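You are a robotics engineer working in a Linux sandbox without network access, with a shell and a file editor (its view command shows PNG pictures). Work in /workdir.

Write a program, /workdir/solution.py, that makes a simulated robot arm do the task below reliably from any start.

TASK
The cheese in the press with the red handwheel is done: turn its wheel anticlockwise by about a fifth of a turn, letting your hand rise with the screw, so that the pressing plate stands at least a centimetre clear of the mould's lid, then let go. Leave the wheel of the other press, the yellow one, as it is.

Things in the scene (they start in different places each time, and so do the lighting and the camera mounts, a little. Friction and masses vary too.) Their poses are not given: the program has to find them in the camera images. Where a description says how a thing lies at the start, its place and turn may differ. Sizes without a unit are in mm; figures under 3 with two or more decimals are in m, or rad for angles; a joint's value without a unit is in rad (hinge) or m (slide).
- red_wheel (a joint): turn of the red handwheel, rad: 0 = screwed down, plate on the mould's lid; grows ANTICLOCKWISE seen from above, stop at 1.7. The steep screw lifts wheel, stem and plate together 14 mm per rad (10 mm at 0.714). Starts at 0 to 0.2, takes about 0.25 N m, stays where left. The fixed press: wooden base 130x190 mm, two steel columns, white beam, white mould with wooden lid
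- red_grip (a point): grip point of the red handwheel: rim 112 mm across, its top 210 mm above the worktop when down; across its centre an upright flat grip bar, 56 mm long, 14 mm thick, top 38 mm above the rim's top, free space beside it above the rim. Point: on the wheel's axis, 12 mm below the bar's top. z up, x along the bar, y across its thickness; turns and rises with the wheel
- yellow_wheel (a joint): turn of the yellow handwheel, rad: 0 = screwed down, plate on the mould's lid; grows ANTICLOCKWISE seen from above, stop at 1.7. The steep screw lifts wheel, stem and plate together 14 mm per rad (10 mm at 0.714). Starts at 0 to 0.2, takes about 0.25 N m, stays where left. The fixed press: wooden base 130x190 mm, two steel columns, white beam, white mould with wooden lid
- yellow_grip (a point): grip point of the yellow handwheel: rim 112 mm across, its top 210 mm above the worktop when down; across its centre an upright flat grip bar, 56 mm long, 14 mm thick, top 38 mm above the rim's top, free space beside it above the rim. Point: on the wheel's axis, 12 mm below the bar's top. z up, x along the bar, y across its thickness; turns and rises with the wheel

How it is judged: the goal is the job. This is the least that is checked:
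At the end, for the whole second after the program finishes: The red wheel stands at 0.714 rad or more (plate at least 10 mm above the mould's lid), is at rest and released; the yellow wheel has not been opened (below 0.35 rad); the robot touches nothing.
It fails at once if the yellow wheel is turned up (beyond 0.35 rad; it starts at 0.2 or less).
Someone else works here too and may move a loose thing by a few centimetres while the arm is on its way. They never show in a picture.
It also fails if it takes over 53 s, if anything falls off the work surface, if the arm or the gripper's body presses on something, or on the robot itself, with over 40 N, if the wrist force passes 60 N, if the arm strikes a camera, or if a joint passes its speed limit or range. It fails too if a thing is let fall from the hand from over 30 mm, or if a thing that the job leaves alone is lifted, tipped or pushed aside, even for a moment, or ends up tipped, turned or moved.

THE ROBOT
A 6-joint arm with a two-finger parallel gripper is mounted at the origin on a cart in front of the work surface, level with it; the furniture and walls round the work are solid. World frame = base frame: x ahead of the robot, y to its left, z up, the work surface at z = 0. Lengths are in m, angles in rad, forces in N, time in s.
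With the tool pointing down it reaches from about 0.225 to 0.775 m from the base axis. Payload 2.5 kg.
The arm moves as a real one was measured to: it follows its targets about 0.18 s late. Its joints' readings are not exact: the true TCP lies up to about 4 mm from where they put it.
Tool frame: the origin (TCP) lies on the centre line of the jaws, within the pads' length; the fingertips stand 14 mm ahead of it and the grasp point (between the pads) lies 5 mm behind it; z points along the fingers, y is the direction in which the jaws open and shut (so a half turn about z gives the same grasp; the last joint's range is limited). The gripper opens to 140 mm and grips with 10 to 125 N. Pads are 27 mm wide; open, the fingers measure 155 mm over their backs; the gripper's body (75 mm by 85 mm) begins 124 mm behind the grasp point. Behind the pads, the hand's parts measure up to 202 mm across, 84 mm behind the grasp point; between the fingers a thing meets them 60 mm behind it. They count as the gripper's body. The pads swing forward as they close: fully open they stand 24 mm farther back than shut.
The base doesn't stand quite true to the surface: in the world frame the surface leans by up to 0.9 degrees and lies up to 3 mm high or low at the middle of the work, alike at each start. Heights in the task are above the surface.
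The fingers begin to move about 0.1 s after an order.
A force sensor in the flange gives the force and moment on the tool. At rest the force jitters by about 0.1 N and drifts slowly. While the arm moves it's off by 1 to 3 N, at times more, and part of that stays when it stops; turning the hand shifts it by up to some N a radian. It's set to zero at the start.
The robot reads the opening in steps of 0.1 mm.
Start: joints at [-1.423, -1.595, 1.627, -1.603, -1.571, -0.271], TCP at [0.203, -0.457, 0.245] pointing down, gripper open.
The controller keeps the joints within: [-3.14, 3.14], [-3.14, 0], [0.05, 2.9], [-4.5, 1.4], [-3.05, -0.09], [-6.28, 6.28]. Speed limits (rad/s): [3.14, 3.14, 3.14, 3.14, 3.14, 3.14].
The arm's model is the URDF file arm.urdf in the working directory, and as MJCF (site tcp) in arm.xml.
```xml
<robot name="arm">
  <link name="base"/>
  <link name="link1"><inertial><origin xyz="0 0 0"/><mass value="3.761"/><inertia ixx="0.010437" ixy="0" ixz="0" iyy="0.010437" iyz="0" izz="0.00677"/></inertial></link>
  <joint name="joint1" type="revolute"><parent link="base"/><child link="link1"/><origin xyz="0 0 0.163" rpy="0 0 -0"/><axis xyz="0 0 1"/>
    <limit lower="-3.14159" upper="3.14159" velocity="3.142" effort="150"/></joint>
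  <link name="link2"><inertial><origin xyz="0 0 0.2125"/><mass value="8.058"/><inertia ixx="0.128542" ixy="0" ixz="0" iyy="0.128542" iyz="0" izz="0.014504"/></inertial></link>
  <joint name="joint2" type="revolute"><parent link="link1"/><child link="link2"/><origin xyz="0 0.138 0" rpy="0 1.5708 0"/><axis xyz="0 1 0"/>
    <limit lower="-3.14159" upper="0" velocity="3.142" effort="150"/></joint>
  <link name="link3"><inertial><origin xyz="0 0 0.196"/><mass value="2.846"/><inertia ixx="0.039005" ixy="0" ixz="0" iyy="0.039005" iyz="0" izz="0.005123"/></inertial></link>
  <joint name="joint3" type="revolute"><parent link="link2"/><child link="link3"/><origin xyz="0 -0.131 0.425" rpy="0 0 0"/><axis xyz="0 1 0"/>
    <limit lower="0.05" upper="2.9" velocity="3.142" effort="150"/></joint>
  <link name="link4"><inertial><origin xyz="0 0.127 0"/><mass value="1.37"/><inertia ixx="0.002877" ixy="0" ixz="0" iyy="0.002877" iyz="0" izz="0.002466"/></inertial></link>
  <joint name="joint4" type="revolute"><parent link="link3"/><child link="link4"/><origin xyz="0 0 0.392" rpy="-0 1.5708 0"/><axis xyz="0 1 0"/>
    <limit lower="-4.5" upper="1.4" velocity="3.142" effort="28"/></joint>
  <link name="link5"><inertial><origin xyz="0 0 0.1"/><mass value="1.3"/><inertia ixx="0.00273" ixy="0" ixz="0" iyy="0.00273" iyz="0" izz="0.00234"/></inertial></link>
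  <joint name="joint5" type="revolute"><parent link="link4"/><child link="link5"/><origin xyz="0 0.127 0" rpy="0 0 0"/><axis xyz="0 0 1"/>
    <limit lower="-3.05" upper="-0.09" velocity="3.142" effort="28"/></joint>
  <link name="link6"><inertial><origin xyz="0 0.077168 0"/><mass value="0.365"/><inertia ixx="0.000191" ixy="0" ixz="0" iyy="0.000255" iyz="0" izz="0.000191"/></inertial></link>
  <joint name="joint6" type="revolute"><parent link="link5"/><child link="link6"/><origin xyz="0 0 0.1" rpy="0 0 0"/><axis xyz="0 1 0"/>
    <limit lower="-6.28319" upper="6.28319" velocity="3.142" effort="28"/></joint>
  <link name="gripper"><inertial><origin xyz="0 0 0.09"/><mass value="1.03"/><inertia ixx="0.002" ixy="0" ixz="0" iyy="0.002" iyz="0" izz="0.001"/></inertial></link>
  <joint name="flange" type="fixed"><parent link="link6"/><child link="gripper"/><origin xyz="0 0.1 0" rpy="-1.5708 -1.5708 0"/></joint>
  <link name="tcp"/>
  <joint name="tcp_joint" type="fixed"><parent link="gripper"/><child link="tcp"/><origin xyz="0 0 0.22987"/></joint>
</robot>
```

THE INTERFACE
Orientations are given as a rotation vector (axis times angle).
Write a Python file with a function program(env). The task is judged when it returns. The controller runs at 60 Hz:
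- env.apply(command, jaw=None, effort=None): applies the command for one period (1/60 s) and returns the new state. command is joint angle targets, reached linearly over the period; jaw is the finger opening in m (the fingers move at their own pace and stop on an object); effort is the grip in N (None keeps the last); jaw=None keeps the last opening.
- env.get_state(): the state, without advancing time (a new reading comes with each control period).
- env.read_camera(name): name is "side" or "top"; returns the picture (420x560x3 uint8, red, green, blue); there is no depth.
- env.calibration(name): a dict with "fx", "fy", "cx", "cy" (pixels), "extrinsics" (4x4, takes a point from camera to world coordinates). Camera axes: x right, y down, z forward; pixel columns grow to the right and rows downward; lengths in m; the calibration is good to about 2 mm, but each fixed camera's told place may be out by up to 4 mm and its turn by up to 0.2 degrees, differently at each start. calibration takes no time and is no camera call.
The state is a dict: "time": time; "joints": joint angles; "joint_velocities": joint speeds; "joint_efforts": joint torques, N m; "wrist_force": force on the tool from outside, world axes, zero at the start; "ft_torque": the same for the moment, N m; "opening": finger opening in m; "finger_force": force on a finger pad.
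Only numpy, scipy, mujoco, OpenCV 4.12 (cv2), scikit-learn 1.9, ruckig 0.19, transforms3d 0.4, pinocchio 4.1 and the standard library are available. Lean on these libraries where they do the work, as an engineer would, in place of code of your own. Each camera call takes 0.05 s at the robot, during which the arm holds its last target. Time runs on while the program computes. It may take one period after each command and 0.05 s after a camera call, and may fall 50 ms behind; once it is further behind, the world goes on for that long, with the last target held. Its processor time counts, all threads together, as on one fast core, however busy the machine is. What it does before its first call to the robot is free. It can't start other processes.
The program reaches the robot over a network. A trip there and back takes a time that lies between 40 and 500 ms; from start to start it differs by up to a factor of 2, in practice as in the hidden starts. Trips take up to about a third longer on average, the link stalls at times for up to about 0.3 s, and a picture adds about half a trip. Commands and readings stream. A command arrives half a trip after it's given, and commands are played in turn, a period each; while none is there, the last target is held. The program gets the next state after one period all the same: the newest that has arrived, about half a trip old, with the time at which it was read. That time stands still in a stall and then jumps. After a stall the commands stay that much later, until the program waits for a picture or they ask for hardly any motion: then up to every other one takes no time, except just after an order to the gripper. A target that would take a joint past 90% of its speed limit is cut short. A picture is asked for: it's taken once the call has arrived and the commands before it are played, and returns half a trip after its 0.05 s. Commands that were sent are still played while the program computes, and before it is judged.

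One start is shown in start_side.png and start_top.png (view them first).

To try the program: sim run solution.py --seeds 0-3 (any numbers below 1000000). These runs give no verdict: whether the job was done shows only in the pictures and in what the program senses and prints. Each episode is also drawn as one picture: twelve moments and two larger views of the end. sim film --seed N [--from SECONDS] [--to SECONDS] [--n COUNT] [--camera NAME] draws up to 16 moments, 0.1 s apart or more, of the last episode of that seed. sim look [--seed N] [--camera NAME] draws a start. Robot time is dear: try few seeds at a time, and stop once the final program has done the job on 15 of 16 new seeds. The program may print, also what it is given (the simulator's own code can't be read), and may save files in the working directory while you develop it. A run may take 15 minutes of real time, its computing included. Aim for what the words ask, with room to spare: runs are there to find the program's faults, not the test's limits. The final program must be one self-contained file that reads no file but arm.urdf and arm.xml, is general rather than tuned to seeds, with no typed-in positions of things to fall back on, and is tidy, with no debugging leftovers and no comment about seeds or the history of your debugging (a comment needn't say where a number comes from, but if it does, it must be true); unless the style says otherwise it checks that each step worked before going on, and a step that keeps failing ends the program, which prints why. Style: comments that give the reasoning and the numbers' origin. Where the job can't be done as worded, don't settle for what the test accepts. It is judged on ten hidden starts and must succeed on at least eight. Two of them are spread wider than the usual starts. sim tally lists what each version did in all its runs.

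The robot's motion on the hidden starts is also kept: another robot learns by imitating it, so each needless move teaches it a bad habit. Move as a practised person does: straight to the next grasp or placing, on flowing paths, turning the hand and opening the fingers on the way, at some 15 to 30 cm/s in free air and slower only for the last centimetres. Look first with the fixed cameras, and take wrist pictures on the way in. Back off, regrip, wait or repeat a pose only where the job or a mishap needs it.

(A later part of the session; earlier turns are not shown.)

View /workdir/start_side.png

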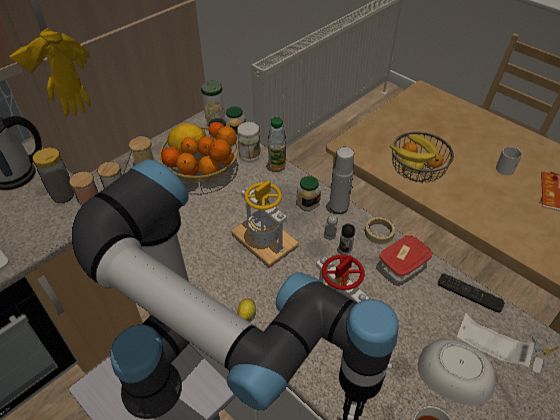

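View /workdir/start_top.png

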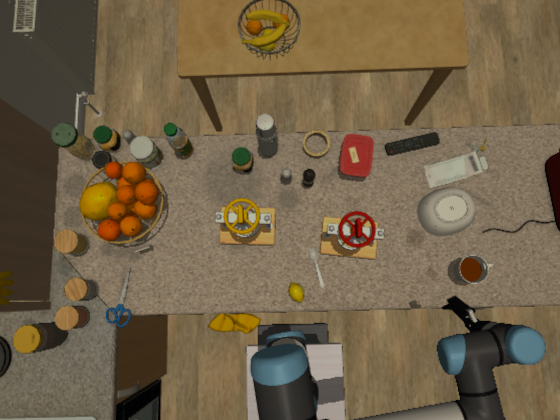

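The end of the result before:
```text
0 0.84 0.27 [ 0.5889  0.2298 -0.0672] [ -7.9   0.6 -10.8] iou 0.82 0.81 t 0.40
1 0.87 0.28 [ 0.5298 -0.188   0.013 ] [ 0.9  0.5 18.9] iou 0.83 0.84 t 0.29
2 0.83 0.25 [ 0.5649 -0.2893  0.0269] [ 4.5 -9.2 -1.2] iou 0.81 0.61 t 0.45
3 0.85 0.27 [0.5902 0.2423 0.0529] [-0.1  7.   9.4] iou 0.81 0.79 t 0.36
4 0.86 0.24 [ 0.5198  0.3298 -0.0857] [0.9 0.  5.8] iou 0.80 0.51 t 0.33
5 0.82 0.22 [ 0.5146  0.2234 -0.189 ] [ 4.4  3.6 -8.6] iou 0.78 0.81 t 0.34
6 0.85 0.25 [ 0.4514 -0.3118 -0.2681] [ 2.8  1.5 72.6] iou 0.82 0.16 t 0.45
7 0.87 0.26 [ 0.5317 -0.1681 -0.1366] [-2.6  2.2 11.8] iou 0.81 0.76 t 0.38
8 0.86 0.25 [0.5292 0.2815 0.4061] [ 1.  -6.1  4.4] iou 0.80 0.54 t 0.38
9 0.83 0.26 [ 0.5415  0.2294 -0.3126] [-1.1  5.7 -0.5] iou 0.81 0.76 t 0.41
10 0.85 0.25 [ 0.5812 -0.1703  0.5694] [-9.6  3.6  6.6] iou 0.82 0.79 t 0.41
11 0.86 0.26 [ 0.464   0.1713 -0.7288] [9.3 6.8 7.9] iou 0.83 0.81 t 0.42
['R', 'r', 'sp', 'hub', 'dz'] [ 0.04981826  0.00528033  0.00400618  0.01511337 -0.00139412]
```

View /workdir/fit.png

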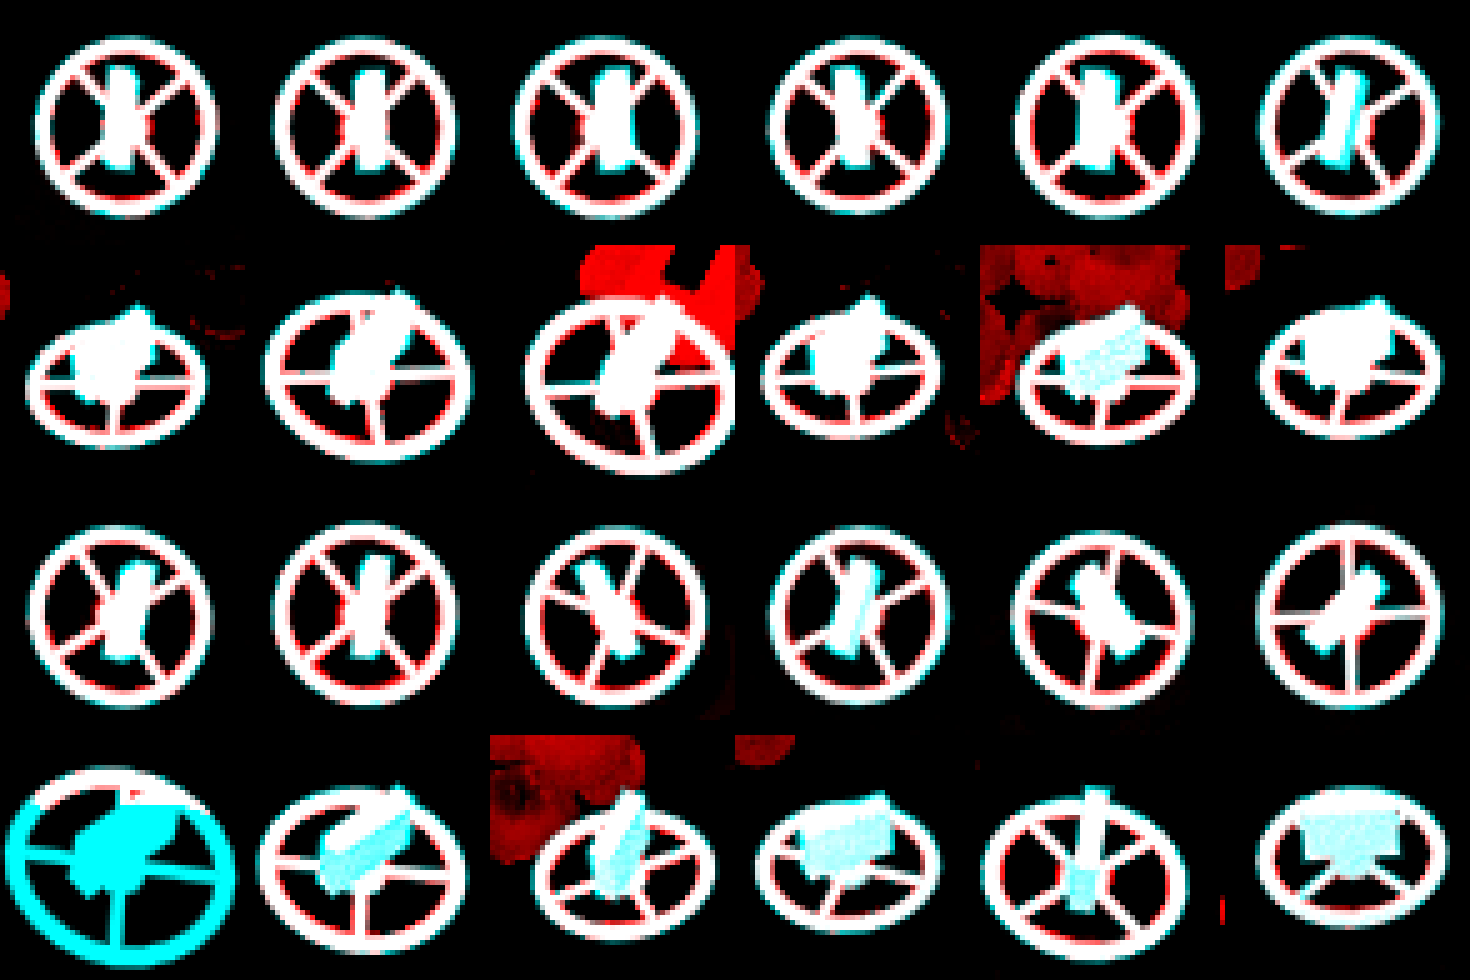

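```bash
cd /workdir; { sed '/^if __name__/,$d' vis.py; cat <<'E'
import mujoco,pickle
from scipy.spatial.transform import Rotation as Rot
M=mujoco.MjModel.from_xml_path("arm.xml");D=mujoco.MjData(M)
def fk(q):
    D.qpos[:]=q;mujoco.mj_kinematics(M,D);mujoco.mj_comPos(M,D);return D.site_xpos[0].copy(),D.site_xmat[0].reshape(3,3).copy()
def ik(q,p,yaw):
    c,s=np.cos(yaw),np.sin(yaw);Rd=np.array([[c,s,0],[s,-c,0],[0,0,-1]]);J=np.zeros((6,6))
    for _ in range(2):
        x,R=fk(q);mujoco.mj_jacSite(M,D,J[:3],J[3:],0)
        q=q+np.linalg.solve(J,np.r_[p-x,cv2.Rodrigues(Rd@R.T)[0].ravel()])
    return q
def program(env):
    red=redness(env.read_camera("top"));cal=env.calibration("top");x,y,b,_=rect(cal,red);z=.2114
    px,obs=window(cal,red,[x,y,z])
    ys=np.arange(-90,90,15)*np.pi/180; yaw=ys[np.argmin([((sil(cal,px,[x,y,z,a])-obs)**2).sum() for a in ys])]
    x,y,yaw=least_squares(lambda p:sil(cal,px,[p[0],p[1],z,p[2]])-obs,[x,y,yaw],x_scale=[.001,.001,.03],max_nfev=15).x
    S=dict(q=env.get_state()["joints"].copy());p,R=fk(S["q"]);y0=np.arctan2(R[1,0],R[0,0]);print(p,R,y0,x,y,yaw)
    yaw=y0+(yaw-y0+np.pi/2)%np.pi-np.pi/2
    S["p"]=np.r_[p,y0];log=[]
    def go(t,T,jaw=None,eff=None):
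        a=S["p"].copy();t=np.array(t)
        for u in np.linspace(0,1,int(T*60)+1)[1:]:
            S["p"]=a+(t-a)*u**3*(10-15*u+6*u*u);S["q"]=ik(S["q"],S["p"][:3],S["p"][3])
            s=env.apply(S["q"],jaw,eff);pm,R=fk(s["joints"])
            log.append(np.r_[s["time"],S["p"],pm,np.arctan2(R[1,0],R[0,0]),s["wrist_force"],s["ft_torque"],s["opening"],s["finger_force"]])
            if np.linalg.norm(s["wrist_force"])>45: pickle.dump(np.array(log),open("log.pkl","wb"));raise SystemError
        return s
    go([*p[:2],.32,y0],.8,.05);go([x,y,.32,yaw],3);g=np.array([x,y,.2414,yaw]);go(g,1.2);f0=go(g,.8)["wrist_force"]
    s=go(g,1.5,0.,10);n=np.array([-np.sin(yaw),np.cos(yaw),0,0]);f=(s["wrist_force"]-f0)@n[:3];print(f,s["opening"])
    g=g+n*np.sign(f)*max(0,s["opening"]-.014)/2;go(g,.7);go(g,.8);go(g,.8,0.,25)
    t=np.array([np.cos(yaw),np.sin(yaw),0,0])
    for d in (n*.002,-n*.002,0*n,t*.001,0*n,np.array([0,0,.001,0]),0*n):go(g+d,1);go(g+d,.6)
    g=g+[0,0,.014*.4,.4];go(g,2);go(g,1);go(g,1,.05);go(g+[0,0,.07,0],1)
    pickle.dump(np.array(log),open("log.pkl","wb"))
E
} > probe.py; sim run probe.py --seeds 0-0
cat > plot.py <<'E'
import pickle,numpy as np,sys
import matplotlib;matplotlib.use("Agg");import matplotlib.pyplot as P
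L=pickle.load(open("log.pkl","rb"));L=L[270:];t=L[:,0];g=L[60,1:5]
f,a=P.subplots(5,1,figsize=(15,13),sharex=True)
c,s=np.cos(L[:,4]),np.sin(L[:,4]);rot=lambda v:np.c_[v[:,0]*c+v[:,1]*s,-v[:,0]*s+v[:,1]*c,v[:,2]]
a[0].plot(t,rot(L[:,1:4]-g[:3])*1e3,"--");a[0].set_prop_cycle(None);a[0].plot(t,rot(L[:,5:8]-g[:3])*1e3);a[0].set_ylim(-8,8)
a[1].plot(t,rot(L[:,9:12]));a[2].plot(t,L[:,14]);a[3].plot(t,L[:,15]*1e3);a[3].set_ylim(10,30);a[4].plot(t,L[:,16])
[x.grid() for x in a];P.tight_layout();P.savefig("plot.png")
E
python3 plot.py
```

```text
seed 0: ran (27.83 s, 0.23 s of it while the program computed)
  peaks (forces smoothed over 0.04 s; joint_speed as a share of its limit): {'wrist_N': 17.4, 'joint_speed': 0.39}
  printed:
    [ 0.20333914 -0.45679398  0.24519272] [[ 4.06664453e-01 -9.13577595e-01 -7.52891411e-06]
     [-9.13577595e-01 -4.06664453e-01  1.59972129e-06]
     [-4.52321127e-06  6.22769747e-06 -1.00000000e+00]] -1.151996326793928 0.5888995870369149 0.22979435958317143 -0.06715856799921495
    -6.958187649629145 0.013377
seed 0 drawn, picture: /workdir/pics/film_13_0.png
1 run
Traceback (most recent call last):
  File "/workdir/plot.py", line 2, in <module>
    import matplotlib;matplotlib.use("Agg");import matplotlib.pyplot as P
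    ^^^^^^^^^^^^^^^^^
ModuleNotFoundError: No module named 'matplotlib'
```

```bash
cd /workdir; cat > tab.py <<'E'
import pickle,numpy as np,sys
np.set_printoptions(linewidth=200,precision=2,suppress=True)
L=pickle.load(open("log.pkl","rb"));g=L[330,1:5];L=L[280:]
c,s=np.cos(L[:,4]),np.sin(L[:,4]);rot=lambda v:np.c_[v[:,0]*c+v[:,1]*s,-v[:,0]*s+v[:,1]*c,v[:,2]]
A=np.c_[L[:,0],rot(L[:,1:4]-g[:3])*1e3,rot(L[:,5:8]-g[:3])*1e3,L[:,8],rot(L[:,9:12]),L[:,14],L[:,15]*1e3,L[:,16]]
for r in A[::12]:print(" ".join("%6.2f"%v for v in r))
E
python3 tab.py
```

View /workdir/pics/film_13_0.png

```text
  5.18   0.00   0.00   9.33   0.17   0.04  52.61  -0.07  -6.04  -3.19   0.13   0.05  49.98   0.00
  5.38   0.00   0.00   0.62   0.16   0.03  30.57  -0.07  -5.71  -1.78   0.18   0.05  49.98   0.00
  5.58   0.00   0.00   0.00   0.04   0.01  11.21  -0.07  -5.58  -2.13  -0.56   0.05  49.98   0.00
  5.78   0.00   0.00   0.00  -0.01   0.00   2.16  -0.07  -5.45  -2.32   0.15   0.05  49.98   0.00
  5.98   0.00   0.00   0.00  -0.01  -0.00   0.21  -0.07  -5.65  -2.22  -0.07   0.04  49.98   0.00
  6.17   0.00   0.00   0.00  -0.00  -0.00   0.02  -0.07  -5.75  -1.96  -0.02   0.04  49.98   0.00
  6.38   0.00   0.00   0.00   0.00  -0.00   0.01  -0.07  -5.42  -1.98  -0.40   0.05  49.98   0.00
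  6.58   0.00   0.00   0.00   0.00  -0.00  -0.00  -0.07  -5.40  -2.09  -0.44   0.04  49.98   0.00
  6.78   0.00   0.00   0.00   0.11  -0.70   0.10  -0.07  -8.19 -16.38   2.64  -0.17  13.38  13.12
  6.97   0.00   0.00   0.00   0.09  -1.01   0.15  -0.07  -7.74  -9.44   2.32  -0.11  13.38  12.97
  7.17   0.00   0.00   0.00   0.08  -1.01   0.15  -0.07  -7.62  -9.01   2.08  -0.10  13.38  12.97
  7.38   0.00   0.00   0.00   0.08  -1.01   0.15  -0.07  -7.20  -9.56   2.44  -0.10  13.38  12.97
  7.58   0.00   0.00   0.00   0.08  -1.00   0.16  -0.07  -7.25  -9.23   2.49  -0.10  13.38  12.97
  7.78   0.00   0.00   0.00   0.09  -1.02   0.16  -0.07  -7.32  -9.18   1.91  -0.10  13.38  12.97
  7.98   0.00   0.00   0.00   0.09  -1.01   0.15  -0.07  -7.19  -9.26   2.08  -0.10  13.38  12.97
  8.18   0.00   0.00   0.00   0.09  -1.01   0.16  -0.07  -7.28  -9.39   2.43  -0.11  13.38  12.97
  8.38   0.00   0.00   0.00   0.08  -1.01   0.16  -0.07  -7.52  -8.92   2.31  -0.10  13.38  12.97
  8.56   0.00   0.00   0.00   0.09  -1.01   0.16  -0.07  -7.16  -9.01   2.60  -0.10  13.38  12.97
  8.78   0.00   0.00   0.00   0.08  -1.00   0.15  -0.07  -6.94  -9.27   2.27  -0.10  13.38  12.97
  8.98   0.00   0.00   0.00   0.08  -1.00   0.16  -0.07  -7.58  -9.35   2.58  -0.10  13.38  12.97
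  9.16   0.00   0.00   0.00   0.08  -1.01   0.16  -0.07  -7.25  -9.13   2.38  -0.11  13.38  12.97
  9.37   0.00   0.00   0.00   0.08  -1.01   0.16  -0.07  -7.08  -9.38   2.18  -0.11  13.38  12.97
  9.54   0.00   0.00   0.00   0.10  -1.00   0.24  -0.07  -8.25  -9.35   1.55  -0.13  12.64  29.40
  9.78   0.00   0.00   0.00   0.09  -1.00   0.24  -0.07  -7.66  -9.46   3.13  -0.12  12.64  29.57
  9.96   0.00   0.00   0.00   0.09  -0.99   0.23  -0.07  -7.42  -9.50   3.40  -0.12  12.64  29.57
 10.17  -0.00   0.01   0.00   0.09  -1.00   0.23  -0.07  -7.98  -9.38   3.43  -0.13  12.64  29.57
 10.38   0.00   0.28   0.00   0.09  -0.99   0.23  -0.07  -7.85  -9.42   3.34  -0.12  12.64  29.57
 10.57   0.00   0.94   0.00   0.09  -0.97   0.23  -0.07  -7.94  -9.74   3.41  -0.13  12.64  29.59
 10.78   0.00   1.63   0.00   0.10  -0.83   0.23  -0.07  -8.02 -11.79   3.84  -0.13  12.64  29.65
 10.99  -0.00   1.97   0.00   0.13  -0.62   0.23  -0.07  -8.58 -13.82   3.98  -0.11  12.64  29.70
 11.18   0.00   2.00   0.00   0.15  -0.39   0.23  -0.07  -8.86 -17.09   4.36  -0.09  12.64  29.76
 11.37   0.00   2.00   0.00   0.17  -0.29   0.24  -0.07  -9.62 -18.33   4.73  -0.07  12.64  29.79
 11.57   0.00   2.00   0.00   0.17  -0.28   0.23  -0.07  -9.50 -18.67   4.69  -0.09  12.64  29.79
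 11.78  -0.00   1.98   0.00   0.17  -0.27   0.23  -0.07  -8.98 -18.53   4.57  -0.09  12.64  29.79
 11.98  -0.00   1.43   0.00   0.17  -0.29   0.23  -0.07  -9.18 -18.53   4.71  -0.08  12.64  29.79
 12.18  -0.00   0.12   0.00   0.19  -0.37   0.24  -0.07  -9.28 -18.11   4.49  -0.08  12.64  29.77
 12.35  -0.00  -1.26   0.00   0.17  -0.59   0.23  -0.07  -8.62 -15.55   3.99  -0.09  12.64  29.65
 12.58   0.00  -1.95   0.00   0.13  -1.10   0.24  -0.07  -7.31  -8.90   3.06  -0.13  12.64  29.54
 12.78  -0.00  -2.00   0.00   0.08  -1.55   0.24  -0.07  -6.43  -3.16   2.40  -0.15  12.64  29.43
 12.98  -0.00  -2.00   0.00   0.06  -1.75   0.23  -0.07  -5.86  -0.75   2.09  -0.19  12.64  29.38
 13.17  -0.00  -2.00   0.00   0.05  -1.77   0.24  -0.07  -5.66  -0.21   2.09  -0.18  12.64  29.38
 13.38  -0.00  -1.99   0.00   0.04  -1.77   0.22  -0.07  -5.35  -0.47   1.84  -0.19  12.64  29.38
 13.57   0.00  -1.72   0.00   0.04  -1.77   0.23  -0.07  -5.48  -0.67   1.69  -0.19  12.64  29.38
 13.76   0.00  -1.06   0.00   0.04  -1.73   0.23  -0.07  -5.73  -0.54   1.89  -0.18  12.64  29.39
 13.98   0.00  -0.37   0.00   0.04  -1.56   0.23  -0.07  -6.18  -2.08   2.52  -0.17  12.64  29.46
 14.18  -0.00  -0.03   0.00   0.06  -1.32   0.23  -0.07  -6.89  -4.83   2.79  -0.16  12.64  29.52
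 14.38   0.00   0.00   0.00   0.08  -1.11   0.23  -0.07  -7.39  -7.80   3.48  -0.15  12.64  29.58
 14.58   0.00   0.00   0.00   0.09  -1.01   0.24  -0.07  -7.40  -8.81   3.15  -0.13  12.64  29.61
 14.78   0.00   0.00   0.00   0.09  -1.00   0.23  -0.07  -7.72  -9.28   3.46  -0.13  12.64  29.61
 14.98   0.01  -0.00   0.00   0.09  -1.00   0.24  -0.07  -7.69  -9.27   3.41  -0.13  12.64  29.61
 15.18   0.14  -0.00   0.00   0.09  -1.00   0.23  -0.07  -7.54  -9.27   3.65  -0.13  12.64  29.61
 15.38   0.47  -0.00   0.00   0.11  -0.99   0.23  -0.07  -7.67  -9.32   3.39  -0.14  12.64  29.61
 15.57   0.81  -0.00   0.00   0.19  -1.01   0.24  -0.07  -8.62  -9.60   3.87  -0.14  12.64  29.66
 15.79   0.99   0.00   0.00   0.35  -1.03   0.22  -0.07 -10.43  -9.92   4.58  -0.14  12.64  29.74
 15.97   1.00   0.00   0.00   0.46  -1.03   0.22  -0.07 -12.20 -10.12   5.23  -0.14  12.64  29.80
 16.18   1.00   0.00   0.00   0.51  -1.02   0.22  -0.07 -13.42 -10.43   5.58  -0.15  12.64  29.83
 16.38   1.00   0.00   0.00   0.52  -1.02   0.23  -0.07 -13.44 -10.31   5.84  -0.15  12.64  29.83
 16.58   0.99   0.00   0.00   0.52  -1.02   0.22  -0.07 -13.35 -10.25   5.83  -0.15  12.64  29.83
 16.77   0.86   0.00   0.00   0.53  -1.01   0.22  -0.07 -13.35 -10.32   5.77  -0.15  12.64  29.83
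 16.98   0.53   0.00   0.00   0.51  -1.01   0.22  -0.07 -12.87 -10.08   5.95  -0.16  12.64  29.83
 17.18   0.19   0.00   0.00   0.42  -0.99   0.23  -0.07 -12.31 -10.16   5.20  -0.16  12.64  29.82
 17.37   0.01  -0.00   0.00   0.28  -0.97   0.23  -0.07 -10.47  -9.72   4.28  -0.14  12.64  29.71
 17.57   0.00   0.00   0.00   0.16  -0.98   0.24  -0.07  -8.65  -9.55   2.97  -0.12  12.64  29.62
 17.77   0.00   0.00   0.00   0.10  -0.99   0.24  -0.07  -7.55  -9.41   3.15  -0.13  12.64  29.58
 17.96   0.00   0.00   0.00   0.09  -0.99   0.23  -0.07  -7.56  -9.69   2.74  -0.12  12.64  29.57
 18.18   0.00   0.00   0.01   0.10  -1.00   0.23  -0.07  -7.40  -9.35   2.92  -0.13  12.64  29.57
 18.38   0.00   0.00   0.14   0.09  -0.99   0.23  -0.07  -7.93  -9.28   3.13  -0.14  12.64  29.57
 18.58   0.00   0.00   0.47   0.09  -0.99   0.24  -0.07  -7.57  -9.67   2.92  -0.12  12.64  29.56
 18.78   0.00   0.00   0.81   0.08  -1.00   0.28  -0.07  -7.23  -9.11   1.14  -0.12  12.64  29.45
 18.95   0.00   0.00   0.99   0.05  -1.01   0.32  -0.07  -6.32  -9.18  -1.65  -0.13  12.64  29.15
 19.17   0.00   0.00   1.00   0.02  -1.02   0.38  -0.07  -5.16  -8.74  -4.44  -0.09  12.64  28.87
 19.34   0.00   0.00   1.00   0.01  -1.01   0.41  -0.07  -5.27  -8.70  -5.54  -0.07  12.64  28.77
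 19.57   0.00   0.00   1.00   0.00  -1.02   0.41  -0.07  -5.13  -9.12  -5.30  -0.07  12.64  28.75
 19.77   0.00   0.00   0.99   0.00  -1.01   0.41  -0.07  -4.95  -8.78  -5.65  -0.07  12.64  28.75
 19.98   0.00   0.00   0.86   0.00  -1.01   0.41  -0.07  -5.40  -8.99  -5.72  -0.07  12.64  28.75
 20.18   0.00   0.00   0.53   0.01  -1.01   0.40  -0.07  -5.13  -8.79  -5.39  -0.06  12.64  28.76
 20.38   0.00   0.00   0.19   0.03  -1.01   0.37  -0.07  -5.63  -8.97  -3.42  -0.07  12.64  28.88
 20.58   0.00   0.00   0.01   0.06  -1.00   0.31  -0.07  -6.48  -9.08  -0.28  -0.08  12.64  29.22
 20.78   0.00   0.00   0.00   0.08  -0.99   0.26  -0.07  -7.09  -9.56   1.78  -0.08  12.64  29.45
 20.98   0.00   0.00   0.00   0.09  -0.99   0.24  -0.07  -7.38  -9.76   3.25  -0.09  12.64  29.55
 21.18   0.00   0.00   0.00   0.09  -1.00   0.24  -0.07  -7.51  -9.17   3.07  -0.09  12.64  29.56
 21.38   0.00   0.00   0.00   0.10  -0.99   0.24  -0.07  -7.40  -9.71   3.50  -0.08  12.64  29.56
 21.57   0.00   0.00   0.13   0.09  -1.00   0.24  -0.07  -7.25  -9.42   3.16  -0.09  12.64  29.56
 21.77   0.00   0.00   0.53   0.05  -0.99   0.25  -0.07  -7.62  -9.27   2.85  -0.15  12.64  29.58
 21.98   0.00   0.00   1.25   0.00  -0.97   0.38  -0.06  -8.45  -8.41   3.28  -0.20  12.64  29.58
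 22.15   0.00   0.00   2.19  -0.06  -0.91   0.70  -0.03  -8.92  -7.26   2.77  -0.20  12.64  29.59
 22.36   0.00   0.00   3.24  -0.15  -0.76   1.37   0.02  -9.34  -5.32   3.27  -0.19  12.64  29.58
 22.57   0.00   0.00   4.21  -0.14  -0.65   1.84   0.05  -9.38  -4.72   3.16  -0.20  12.64  29.59
 22.78   0.00   0.00   4.97  -0.19  -0.46   2.64   0.11  -9.43  -3.74   2.34  -0.21  12.64  29.58
 22.94   0.00   0.00   5.43  -0.18  -0.29   3.43   0.16  -9.66  -2.12   2.99  -0.20  12.64  29.59
 23.18   0.00   0.00   5.59  -0.16  -0.05   4.56   0.24 -10.45  -0.73   2.17  -0.19  12.64  29.60
 23.38   0.00   0.00   5.60  -0.15   0.10   5.25   0.29  -9.87  -0.56   2.61  -0.20  12.64  29.61
 23.58   0.00   0.00   5.60  -0.13   0.19   5.65   0.32  -9.14  -0.52   2.60  -0.19  12.64  29.61
 23.78   0.00   0.00   5.60  -0.13   0.23   5.79   0.33  -9.62  -0.62   3.09  -0.19  12.64  29.62
 23.97   0.00   0.00   5.60  -0.12   0.22   5.81   0.33  -9.90  -0.34   2.72  -0.20  12.64  29.62
 24.06   0.00   0.00   5.60  -0.13   0.23   5.82   0.33  -9.87  -0.63   2.56  -0.19  12.64  29.62
 24.36   0.00   0.00   5.60  -0.13   0.22   5.80   0.33  -9.83  -0.41   2.44  -0.19  12.64  29.62
 24.57   0.00   0.00   5.60  -0.13   0.23   5.82   0.33  -9.78  -0.53   2.51  -0.20  12.64  29.62
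 24.77   0.00   0.00   5.60  -0.01   0.02   5.63   0.33  -8.17  -1.41  -0.33   0.07  37.04   0.00
 24.98   0.00   0.00   5.60  -0.00  -0.00   5.59   0.33  -7.79  -1.89  -0.49   0.08  49.98   0.00
 25.18   0.00   0.00   5.60  -0.00  -0.00   5.59   0.33  -8.13  -1.61  -0.45   0.07  49.98   0.00
 25.34   0.00   0.00   5.96  -0.00  -0.00   5.60   0.33  -8.00  -1.40  -0.52   0.08  49.98   0.00
 25.58   0.00   0.00  15.52   0.00  -0.00   5.61   0.33  -7.75  -1.54  -0.80   0.06  49.98   0.00
 25.74   0.00   0.00  38.41  -0.04   0.01   6.05   0.33  -7.69  -1.39  -0.32   0.06  49.98   0.00
 25.97   0.00   0.00  62.59  -0.05   0.02  15.57   0.33  -7.93  -1.77  -0.05   0.08  49.98   0.00
 26.18   0.00   0.00  74.67   0.16  -0.03  38.66   0.33  -8.10  -1.48  -0.28   0.07  49.98   0.00
```

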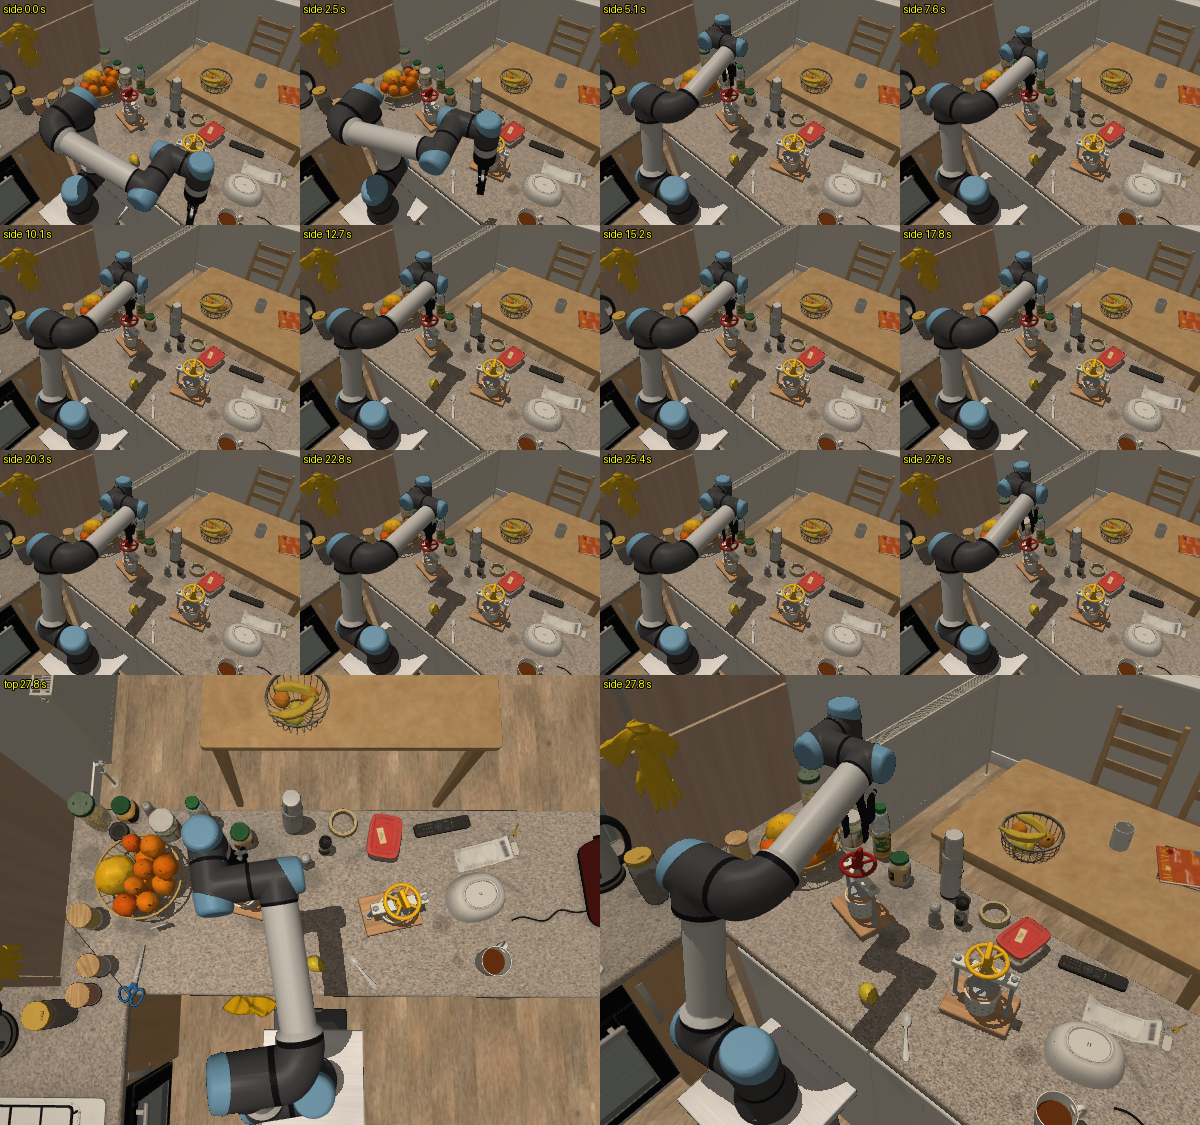

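```bash
cd /workdir; cat > solution.py <<'E'
"""Open the cheese press with the red handwheel by a fifth of a turn.

Find the wheel in the fixed cameras, take its grip bar from above, turn it while
rising with the screw, let go and lift clear. The press is fixed and the cameras
place it only to within some millimetres, so from first touch to release the
hand gives way to sideways force and lets the bar lead it.

A hand pose is (x, y, z, yaw) with the tool pointing down; yaw is the heading of
the tool's x axis, which lies along the bar when the jaws are across it.
"""
import cv2
import mujoco
import numpy as np
from ruckig import InputParameter, Ruckig, Trajectory
from scipy.optimize import least_squares

DT = 1 / 60

# The wheel, from the task's description.
TURN = 2 * np.pi / 5            # from a start of 0..0.2 this ends well between 0.714 and the stop at 1.7
PITCH = 0.014                   # rise per rad
RIM_TOP = 0.210 + 0.1 * PITCH   # at the middle of the range of starts
BAR_LENGTH, BAR_THICKNESS, BAR_HEIGHT = 0.056, 0.014, 0.038
# Radii of rim (centre line and tube), spokes and hub, fitted to camera pictures.
RIM_RADIUS, TUBE_RADIUS, SPOKE_RADIUS, HUB_RADIUS = 0.050, 0.0053, 0.004, 0.015

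# The fingertips are 14 mm ahead of the TCP. At GRASP_Z they reach 22 mm down the bar and stay
# 16 mm above the rim, which covers the errors of worktop height, lean and arm (about 12 mm in all).
GRASP_Z = RIM_TOP + 0.016 + 0.014
CRUISE_Z = RIM_TOP + BAR_HEIGHT + 0.050 + 0.014     # fingertips 50 mm above either wheel's bar
OPEN = 0.056                    # 21 mm each side of the bar; cameras and arm may be 13 mm out together
UNTOUCHED = 0.042               # so above this opening no finger has met the bar yet
CLOSING_SPEED = 0.07            # slow enough that the first finger does not strike the bar
TOUCH_GRIP = 10                 # the least there is: an off-centre bar stops the fingers gently
TURN_GRIP = 30                  # over 27 mm pads this carries 0.8 N m; the wheel takes 0.25
FLEX = 13e3                     # N/m of sideways give that the joint readings miss, measured on the bar
YIELD_TIME = 0.15               # s, smooths the force readings' jitter out of the motion
BUMP_FORCE = 25                 # in free air; motion and turning shift the reading by some 10 N
STRAIN_FORCE = 45               # on the bar; the wrist's limit is 60 N
STRAIN_TORQUE = 1.5             # six times what the wheel should take
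PATIENCE = 3.0                  # s to wait for a step; a command shows in the readings within about 1 s
ATTEMPTS = 2                    # as many as surely fit in the time allowed


class StepFailed(Exception):
    """A step did not do what it should; the message says why."""


def nearest_half_turn(angle, reference):
    """Bar and jaws are the same after half a turn: the equivalent angle nearest the reference."""
    return reference + (angle - reference + np.pi / 2) % np.pi - np.pi / 2


# ---------------------------------------------------------------- seeing

def segment_distance(pixels, starts, ends):
    """Distance of each pixel from the nearest of the segments."""
    along = ends - starts
    offset = pixels[:, None] - starts
    share = np.clip((offset * along).sum(-1) / (along * along).sum(-1), 0, 1)
    return np.linalg.norm(offset - share[..., None] * along, axis=-1).min(1)


def hull_distance(pixels, points):
    """Signed distance of each pixel from the points' convex hull (exact near its edges)."""
    corners = points[cv2.convexHull(points.astype(np.float32), returnPoints=False)[:, 0]]
    edges = np.roll(corners, -1, 0) - corners
    normals = np.c_[edges[:, 1], -edges[:, 0]] / np.linalg.norm(edges, axis=1)[:, None]
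    return (pixels @ normals.T - (corners * normals).sum(1)).max(1)


class View:
    """One picture from a fixed camera, searched for the red wheel."""

    def __init__(self, env, camera):
        self.cal = env.calibration(camera)
        self.frame = np.asarray(self.cal["extrinsics"])
        rgb = env.read_camera(camera).astype(np.float32)
        # Red's lead over the other channels as a share of red hardly depends on the light:
        # about 0.25 for the wooden base, over 0.6 for the wheel. The 8 quietens dark pixels.
        lead = (rgb[..., 0] - rgb[..., 1:].max(-1)) / (rgb[..., 0] + 8)
        self.red = np.clip((lead - 0.25) / 0.35, 0, 1)

    def project(self, points):
        p = (points - self.frame[:3, 3]) @ self.frame[:3, :3]
        return p[..., :2] / p[..., 2:] * [self.cal["fx"], self.cal["fy"]] + [self.cal["cx"], self.cal["cy"]]

    def redness_at(self, pixels):
        return cv2.remap(self.red, pixels.astype(np.float32), None, cv2.INTER_LINEAR)

    def find_ring(self, centre, reach, rim_top):
        """Centre of the best rim-sized ring within reach of centre, in the rim's plane.

        Red just inside or outside the ring counts against it, which rules out solid red things.
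        """
        step, margin = 0.002, 0.070
        span = np.arange(-reach - margin, reach + margin, step)
        x, y = np.meshgrid(centre[0] + span, centre[1] + span, indexing="ij")
        plan = self.redness_at(self.project(np.dstack([x, y, np.full_like(x, rim_top - TUBE_RADIUS)])))
        half = round(margin / step)
        from_rim = np.abs(np.hypot(*np.mgrid[-half:half + 1, -half:half + 1]) * step - RIM_RADIUS)
        on, beside = from_rim < 0.004, np.abs(from_rim - 0.013) < 0.004
        score = cv2.matchTemplate(plan, (on / on.sum() - beside / beside.sum()).astype(np.float32), cv2.TM_CCORR)
        i, j = np.add(np.unravel_index(score.argmax(), score.shape), half)
        return np.array([x[i, j], y[i, j]])

    def silhouette(self, pixels, x, y, yaw, rim_top):
        """How much of each pixel a wheel at this pose would cover."""
        origin = np.array([x, y, rim_top])
        turn = cv2.Rodrigues(np.array([0.0, 0.0, yaw]))[0]
        scale = self.cal["fx"] / ((origin - self.frame[:3, 3]) @ self.frame[:3, 2])
        angles = np.linspace(0, 2 * np.pi, 25)
        circle = np.c_[np.cos(angles), np.sin(angles), np.zeros(25)]
        rim = circle * RIM_RADIUS - [0, 0, TUBE_RADIUS]
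        hub = np.vstack([circle[:-1:2] * HUB_RADIUS - [0, 0, depth] for depth in (0, 2 * TUBE_RADIUS)])
        bar = np.array([[i * BAR_LENGTH / 2, j * BAR_THICKNESS / 2, z]
                        for i in (-1, 1) for j in (-1, 1) for z in (0, BAR_HEIGHT)])
        rim, hub, bar = (self.project(part @ turn.T + origin) for part in (rim, hub, bar))
        distance = np.min([
            segment_distance(pixels, rim[:-1], rim[1:]) - scale * TUBE_RADIUS,
            # Four spokes, at 45 degrees to the bar.
            segment_distance(pixels, rim[[3, 9]], rim[[15, 21]]) - scale * SPOKE_RADIUS,
            hull_distance(pixels, hub),
            hull_distance(pixels, bar)], axis=0)
        return np.clip(0.5 - distance / 1.2, 0, 1)      # edges blur over about a pixel

    def find_wheel(self, centre, reach, rim_top=RIM_TOP):
        """(x, y, bar's yaw) of the red wheel, or None if it is not in clear view."""
        xy = self.find_ring(centre, reach, rim_top)
        # The wheel is up to about 44 pixels across.
        grid = np.dstack(np.mgrid[-24:25, -24:25]) + np.round(self.project(np.r_[xy, rim_top]))
        pixels, seen = grid.reshape(-1, 2), self.redness_at(grid).ravel()

        def mismatch(pose):
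            return self.silhouette(pixels, *pose, rim_top) - seen

        guess = min((np.r_[xy, yaw] for yaw in np.radians(np.arange(-90, 90, 15))),
                    key=lambda pose: np.sum(mismatch(pose) ** 2))
        fit = least_squares(mismatch, guess, x_scale=[0.001, 0.001, 0.03], ftol=1e-3, max_nfev=10)
        # A wheel in the open correlates at over 0.9; hidden or against a red ground, much less.
        return fit.x if np.corrcoef(fit.fun + seen, seen)[0, 1] > 0.75 else None


def locate_wheel(env):
    """(x, y, bar's yaw) of the red wheel, seen while the arm is out of the way."""
    for _ in range(3):
        # The search takes in all that the arm can reach ahead of it.
        wheel = View(env, "top").find_wheel(centre=(0.5, 0.0), reach=0.65)
        if wheel is not None:
            break
    else:
        raise StepFailed("the top camera shows no red wheel")
    # The cameras' errors are independent, so blend in the side view if the arm does not
    # block it. It looks at a slant, which makes it about half as trustworthy.
    side = View(env, "side").find_wheel(wheel[:2], reach=0.02)
    if side is not None:
        wheel[:2] += (side[:2] - wheel[:2]) / 3
    return wheel


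# ---------------------------------------------------------------- moving

def ramp(distance, speed, acceleration, jerk):
    """Progress from 0 to 1, one value a period, of a jerk-limited move over the distance."""
    distance = max(abs(distance), 1e-4)
    move = InputParameter(1)
    move.current_position, move.target_position = [0.0], [distance]
    move.max_velocity, move.max_acceleration, move.max_jerk = [speed], [acceleration], [jerk]
    trajectory = Trajectory(1)
    Ruckig(1).calculate(move, trajectory)
    times = np.r_[np.arange(DT, trajectory.duration, DT), trajectory.duration]
    return np.array([trajectory.at_time(t)[0][0] for t in times]) / distance


class Arm:
    """Streams hand poses to the robot and keeps its latest readings."""

    def __init__(self, env):
        self.env = env
        self.model = mujoco.MjModel.from_xml_path("arm.xml")
        self.data = mujoco.MjData(self.model)
        self.state = env.get_state()
        self.joints = np.array(self.state["joints"])
        self.target = self.measured_pose()
        self.force_zero = np.zeros(3)

    def tcp(self, joints):
        self.data.qpos[:] = joints
        mujoco.mj_kinematics(self.model, self.data)
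        mujoco.mj_comPos(self.model, self.data)
        return self.data.site_xpos[0].copy(), self.data.site_xmat[0].reshape(3, 3).copy()

    def measured_pose(self):
        position, rotation = self.tcp(self.state["joints"])
        return np.r_[position, np.arctan2(rotation[1, 0], rotation[0, 0])]

    def force(self):
        return self.state["wrist_force"] - self.force_zero

    def step(self, jaw=None, effort=None):
        """Command self.target for one period. It moves little, so two Newton steps solve for it."""
        c, s = np.cos(self.target[3]), np.sin(self.target[3])
        wanted = np.array([[c, s, 0], [s, -c, 0], [0, 0, -1]])
        jacobian = np.zeros((6, 6))
        for _ in range(2):
            position, rotation = self.tcp(self.joints)
            mujoco.mj_jacSite(self.model, self.data, jacobian[:3], jacobian[3:], 0)
            error = np.r_[self.target[:3] - position, cv2.Rodrigues(wanted @ rotation.T)[0].ravel()]
            self.joints = self.joints + np.linalg.solve(jacobian, error)
        self.state = self.env.apply(self.joints, jaw, effort)

    def travel(self, goal):
        """Rise, cross over and come down on the goal in one sweep, turning the hand on the way."""
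        start = self.target.copy()
        across = ramp(np.linalg.norm((goal - start)[:2]), 0.27, 0.6, 2.5)
        up = ramp(CRUISE_Z - start[2], 0.15, 0.5, 2.5)
        down = ramp(CRUISE_Z - goal[2], 0.10, 0.3, 1.2)
        # The rise has a head start, in case a press stands close by. The hand is over the goal
        # when half the descent is done, with the fingertips still 14 mm above the bar.
        across_from = len(up) // 5
        down_from = across_from + len(across) - len(down) // 2

        def progress(profile, tick):
            return np.interp(tick, np.arange(len(profile)), profile, left=0)

        for tick in range(down_from + len(down)):
            self.target = start + (goal - start) * progress(across, tick - across_from)
            self.target[2] = (start[2] + (CRUISE_Z - start[2]) * progress(up, tick)
                              - (CRUISE_Z - goal[2]) * progress(down, tick - down_from))
            self.step(jaw=OPEN if tick == 0 else None)
            if np.linalg.norm(self.state["wrist_force"]) > BUMP_FORCE:
                raise StepFailed("the hand met something on its way")

    def give_way(self):
        """Shift the target sideways towards where the bar would leave the hand unloaded.

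        That place is worked out from pose and force of one and the same reading rather than
        by summing forces over time, so the link's delay cannot wind it up into an oscillation.
        """
        if np.linalg.norm(self.force()) > STRAIN_FORCE:
            raise StepFailed("the hand strains against the wheel")
        unloaded = self.measured_pose()[:2] + self.force()[:2] / FLEX
        self.target[:2] += (unloaded - self.target[:2]) * DT / YIELD_TIME

    def holds_bar(self):
        """True if both pads lie flat on the bar; askew it would hold the jaws wider."""
        return abs(self.state["opening"] - BAR_THICKNESS) < 0.003 and self.state["finger_force"] > TOUCH_GRIP / 2


# ---------------------------------------------------------------- the job

def grasp_bar(arm):
    """Close lightly on the bar and let it draw the hand to its middle."""
    for tick in range(round((OPEN / CLOSING_SPEED + PATIENCE) / DT)):
        if arm.state["opening"] > UNTOUCHED:
            # The sensor's offset changes on the way here: zero it on the last readings before touch.
            arm.force_zero += 0.2 * arm.force()
        else:
            arm.give_way()
        arm.step(jaw=max(0.0, OPEN - CLOSING_SPEED * DT * tick), effort=TOUCH_GRIP)
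        if arm.holds_bar() and np.linalg.norm(arm.force()[:2]) < TOUCH_GRIP:
            return
    raise StepFailed(f"no clean hold of the bar (opening {arm.state['opening'] * 1e3:.1f} mm)")


def turn_wheel(arm, angle):
    """Tighten the grip and turn, rising with the screw, until the hand is read to have arrived."""
    start = arm.target.copy()
    turn = ramp(angle, 0.7, 1.5, 6.0) * angle
    for tick in range(len(turn) + round(PATIENCE / DT)):
        arm.target[2:] = start[2:] + turn[min(tick, len(turn) - 1)] * np.array([PITCH, 1])
        arm.give_way()
        arm.step(jaw=0.0, effort=TURN_GRIP)
        if abs(arm.state["ft_torque"][2]) > STRAIN_TORQUE:
            raise StepFailed("the wheel will not turn")
        if abs(arm.state["opening"] - BAR_THICKNESS) > 0.005:
            raise StepFailed("the bar slipped in the jaws")
        # The arm trails its target, so the last 0.03 rad are done before the fingers open.
        arrived = abs(nearest_half_turn(start[3] + angle - arm.measured_pose()[3], 0)) < 0.03
        if tick >= len(turn) and arrived and arm.holds_bar():
            return
    raise StepFailed("the hand did not complete the turn")


def let_go(arm):
    """Open the fingers and, once they are off the bar, lift straight up."""
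    for _ in range(round(PATIENCE / DT)):
        arm.step(jaw=OPEN)
        if arm.state["opening"] > BAR_THICKNESS + 0.008:
            break
    else:
        raise StepFailed("the fingers did not open")
    low = arm.target[2]
    for share in ramp(CRUISE_Z - low, 0.15, 0.5, 2.5):
        arm.target[2] = low + (CRUISE_Z - low) * share
        arm.step()


def confirm(env, wheel, goal_yaw):
    """Check the wheel's turn in the side camera; the arm now blocks the top one."""
    seen = View(env, "side").find_wheel(wheel[:2], reach=0.02, rim_top=RIM_TOP + TURN * PITCH)
    if seen is None:
        print(f"Done: the hand turned the bar by {TURN:.2f} rad; no clear view of the wheel to confirm it.")
        return
    turned = TURN + nearest_half_turn(seen[2] - goal_yaw, 0)
    if abs(turned - TURN) > 0.25:       # leaves a plate that began right down 14 mm clear
        raise StepFailed(f"the wheel is seen to have turned by {turned:.2f} rad")
    print(f"Done: the red wheel is seen turned by {turned:.2f} rad, its plate {turned * PITCH * 1e3:.0f} mm higher.")


def open_press(env):
    arm = Arm(env)
    lookout = np.r_[arm.target[:2], CRUISE_Z, arm.target[3]]    # here the arm hides nothing from above
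    goal_yaw = None
    for attempt in range(ATTEMPTS):
        if attempt:
            arm.travel(lookout)
        wheel = locate_wheel(env)
        if goal_yaw is None:
            goal_yaw = wheel[2] + TURN
        # A second attempt does only what is left of the turn.
        to_go = nearest_half_turn(goal_yaw - wheel[2], TURN / 2)
        # Of the two ways to hold the bar, take the one that turns the wrist joint least.
        swing = np.arctan2(wheel[1], wheel[0]) - np.arctan2(arm.target[1], arm.target[0])
        yaw = nearest_half_turn(wheel[2], arm.target[3] + swing)
        try:
            try:
                arm.travel(np.r_[wheel[:2], GRASP_Z + (TURN - to_go) * PITCH, yaw])
                grasp_bar(arm)
                turn_wheel(arm, to_go)
            finally:
                let_go(arm)
            confirm(env, wheel, goal_yaw)
            return
        except StepFailed as failure:
            print(f"Attempt {attempt + 1} failed: {failure}.")
    raise StepFailed(f"the wheel was not opened in {ATTEMPTS} attempts")


def program(env):
    try:
        open_press(env)
    except StepFailed as failure:
        print(f"Stopped: {failure}.")
E
cat > off.py <<'E'
import pickle,time,numpy as np,solution as S
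class E:
    def __init__(s,d):s.d=d
    def calibration(s,n):return s.d[n+"_cal"]
    def read_camera(s,n):return s.d[n]
cc=np.corrcoef
def spy(a,b):
    r=cc(a,b);print("  c%.2f"%r[0,1],end="");return r
np.corrcoef=spy
for k in range(12):
    e=E(pickle.load(open(f"data/{k}.pkl","rb")));t=time.time();w=S.locate_wheel(e);print(k,w.round(4),round(time.time()-t,2))
for a in [(.7,.27,.6,2.5),(.072,.15,.5,2.5),(.072,.1,.3,1.2),(1.257,.7,1.5,6),(0,.1,.3,1.2)]:print(len(S.ramp(*a))/60)
E
OMP_NUM_THREADS=1 python3 off.py
```

```text
  c0.97  c0.940 [ 0.5864  0.23   -0.0664] 0.37
  c0.97  c0.971 [ 0.5302 -0.1878  0.0167] 0.3
  c0.96  c0.692 [ 0.565  -0.2894  0.0284] 0.29
  c0.97  c0.923 [0.5902 0.2447 0.0536] 0.31
  c0.96  c0.784 [ 0.5201  0.3299 -0.0825] 0.3
  c0.94  c0.955 [ 0.5161  0.2246 -0.19  ] 0.33
  c0.97  c0.356 [ 0.4515 -0.3118 -0.2679] 0.3
  c0.96  c0.927 [ 0.5309 -0.1672 -0.1367] 0.4
  c0.96  c0.818 [0.5297 0.2795 0.4045] 0.38
  c0.97  c0.949 [ 0.5411  0.2313 -0.3123] 0.31
  c0.97  c0.9610 [ 0.5781 -0.1691  0.5703] 0.3
  c0.97  c0.9711 [ 0.4671  0.1736 -0.7283] 0.31
3.283333333333333
1.0
1.3166666666666667
2.5166666666666666
0.15
```

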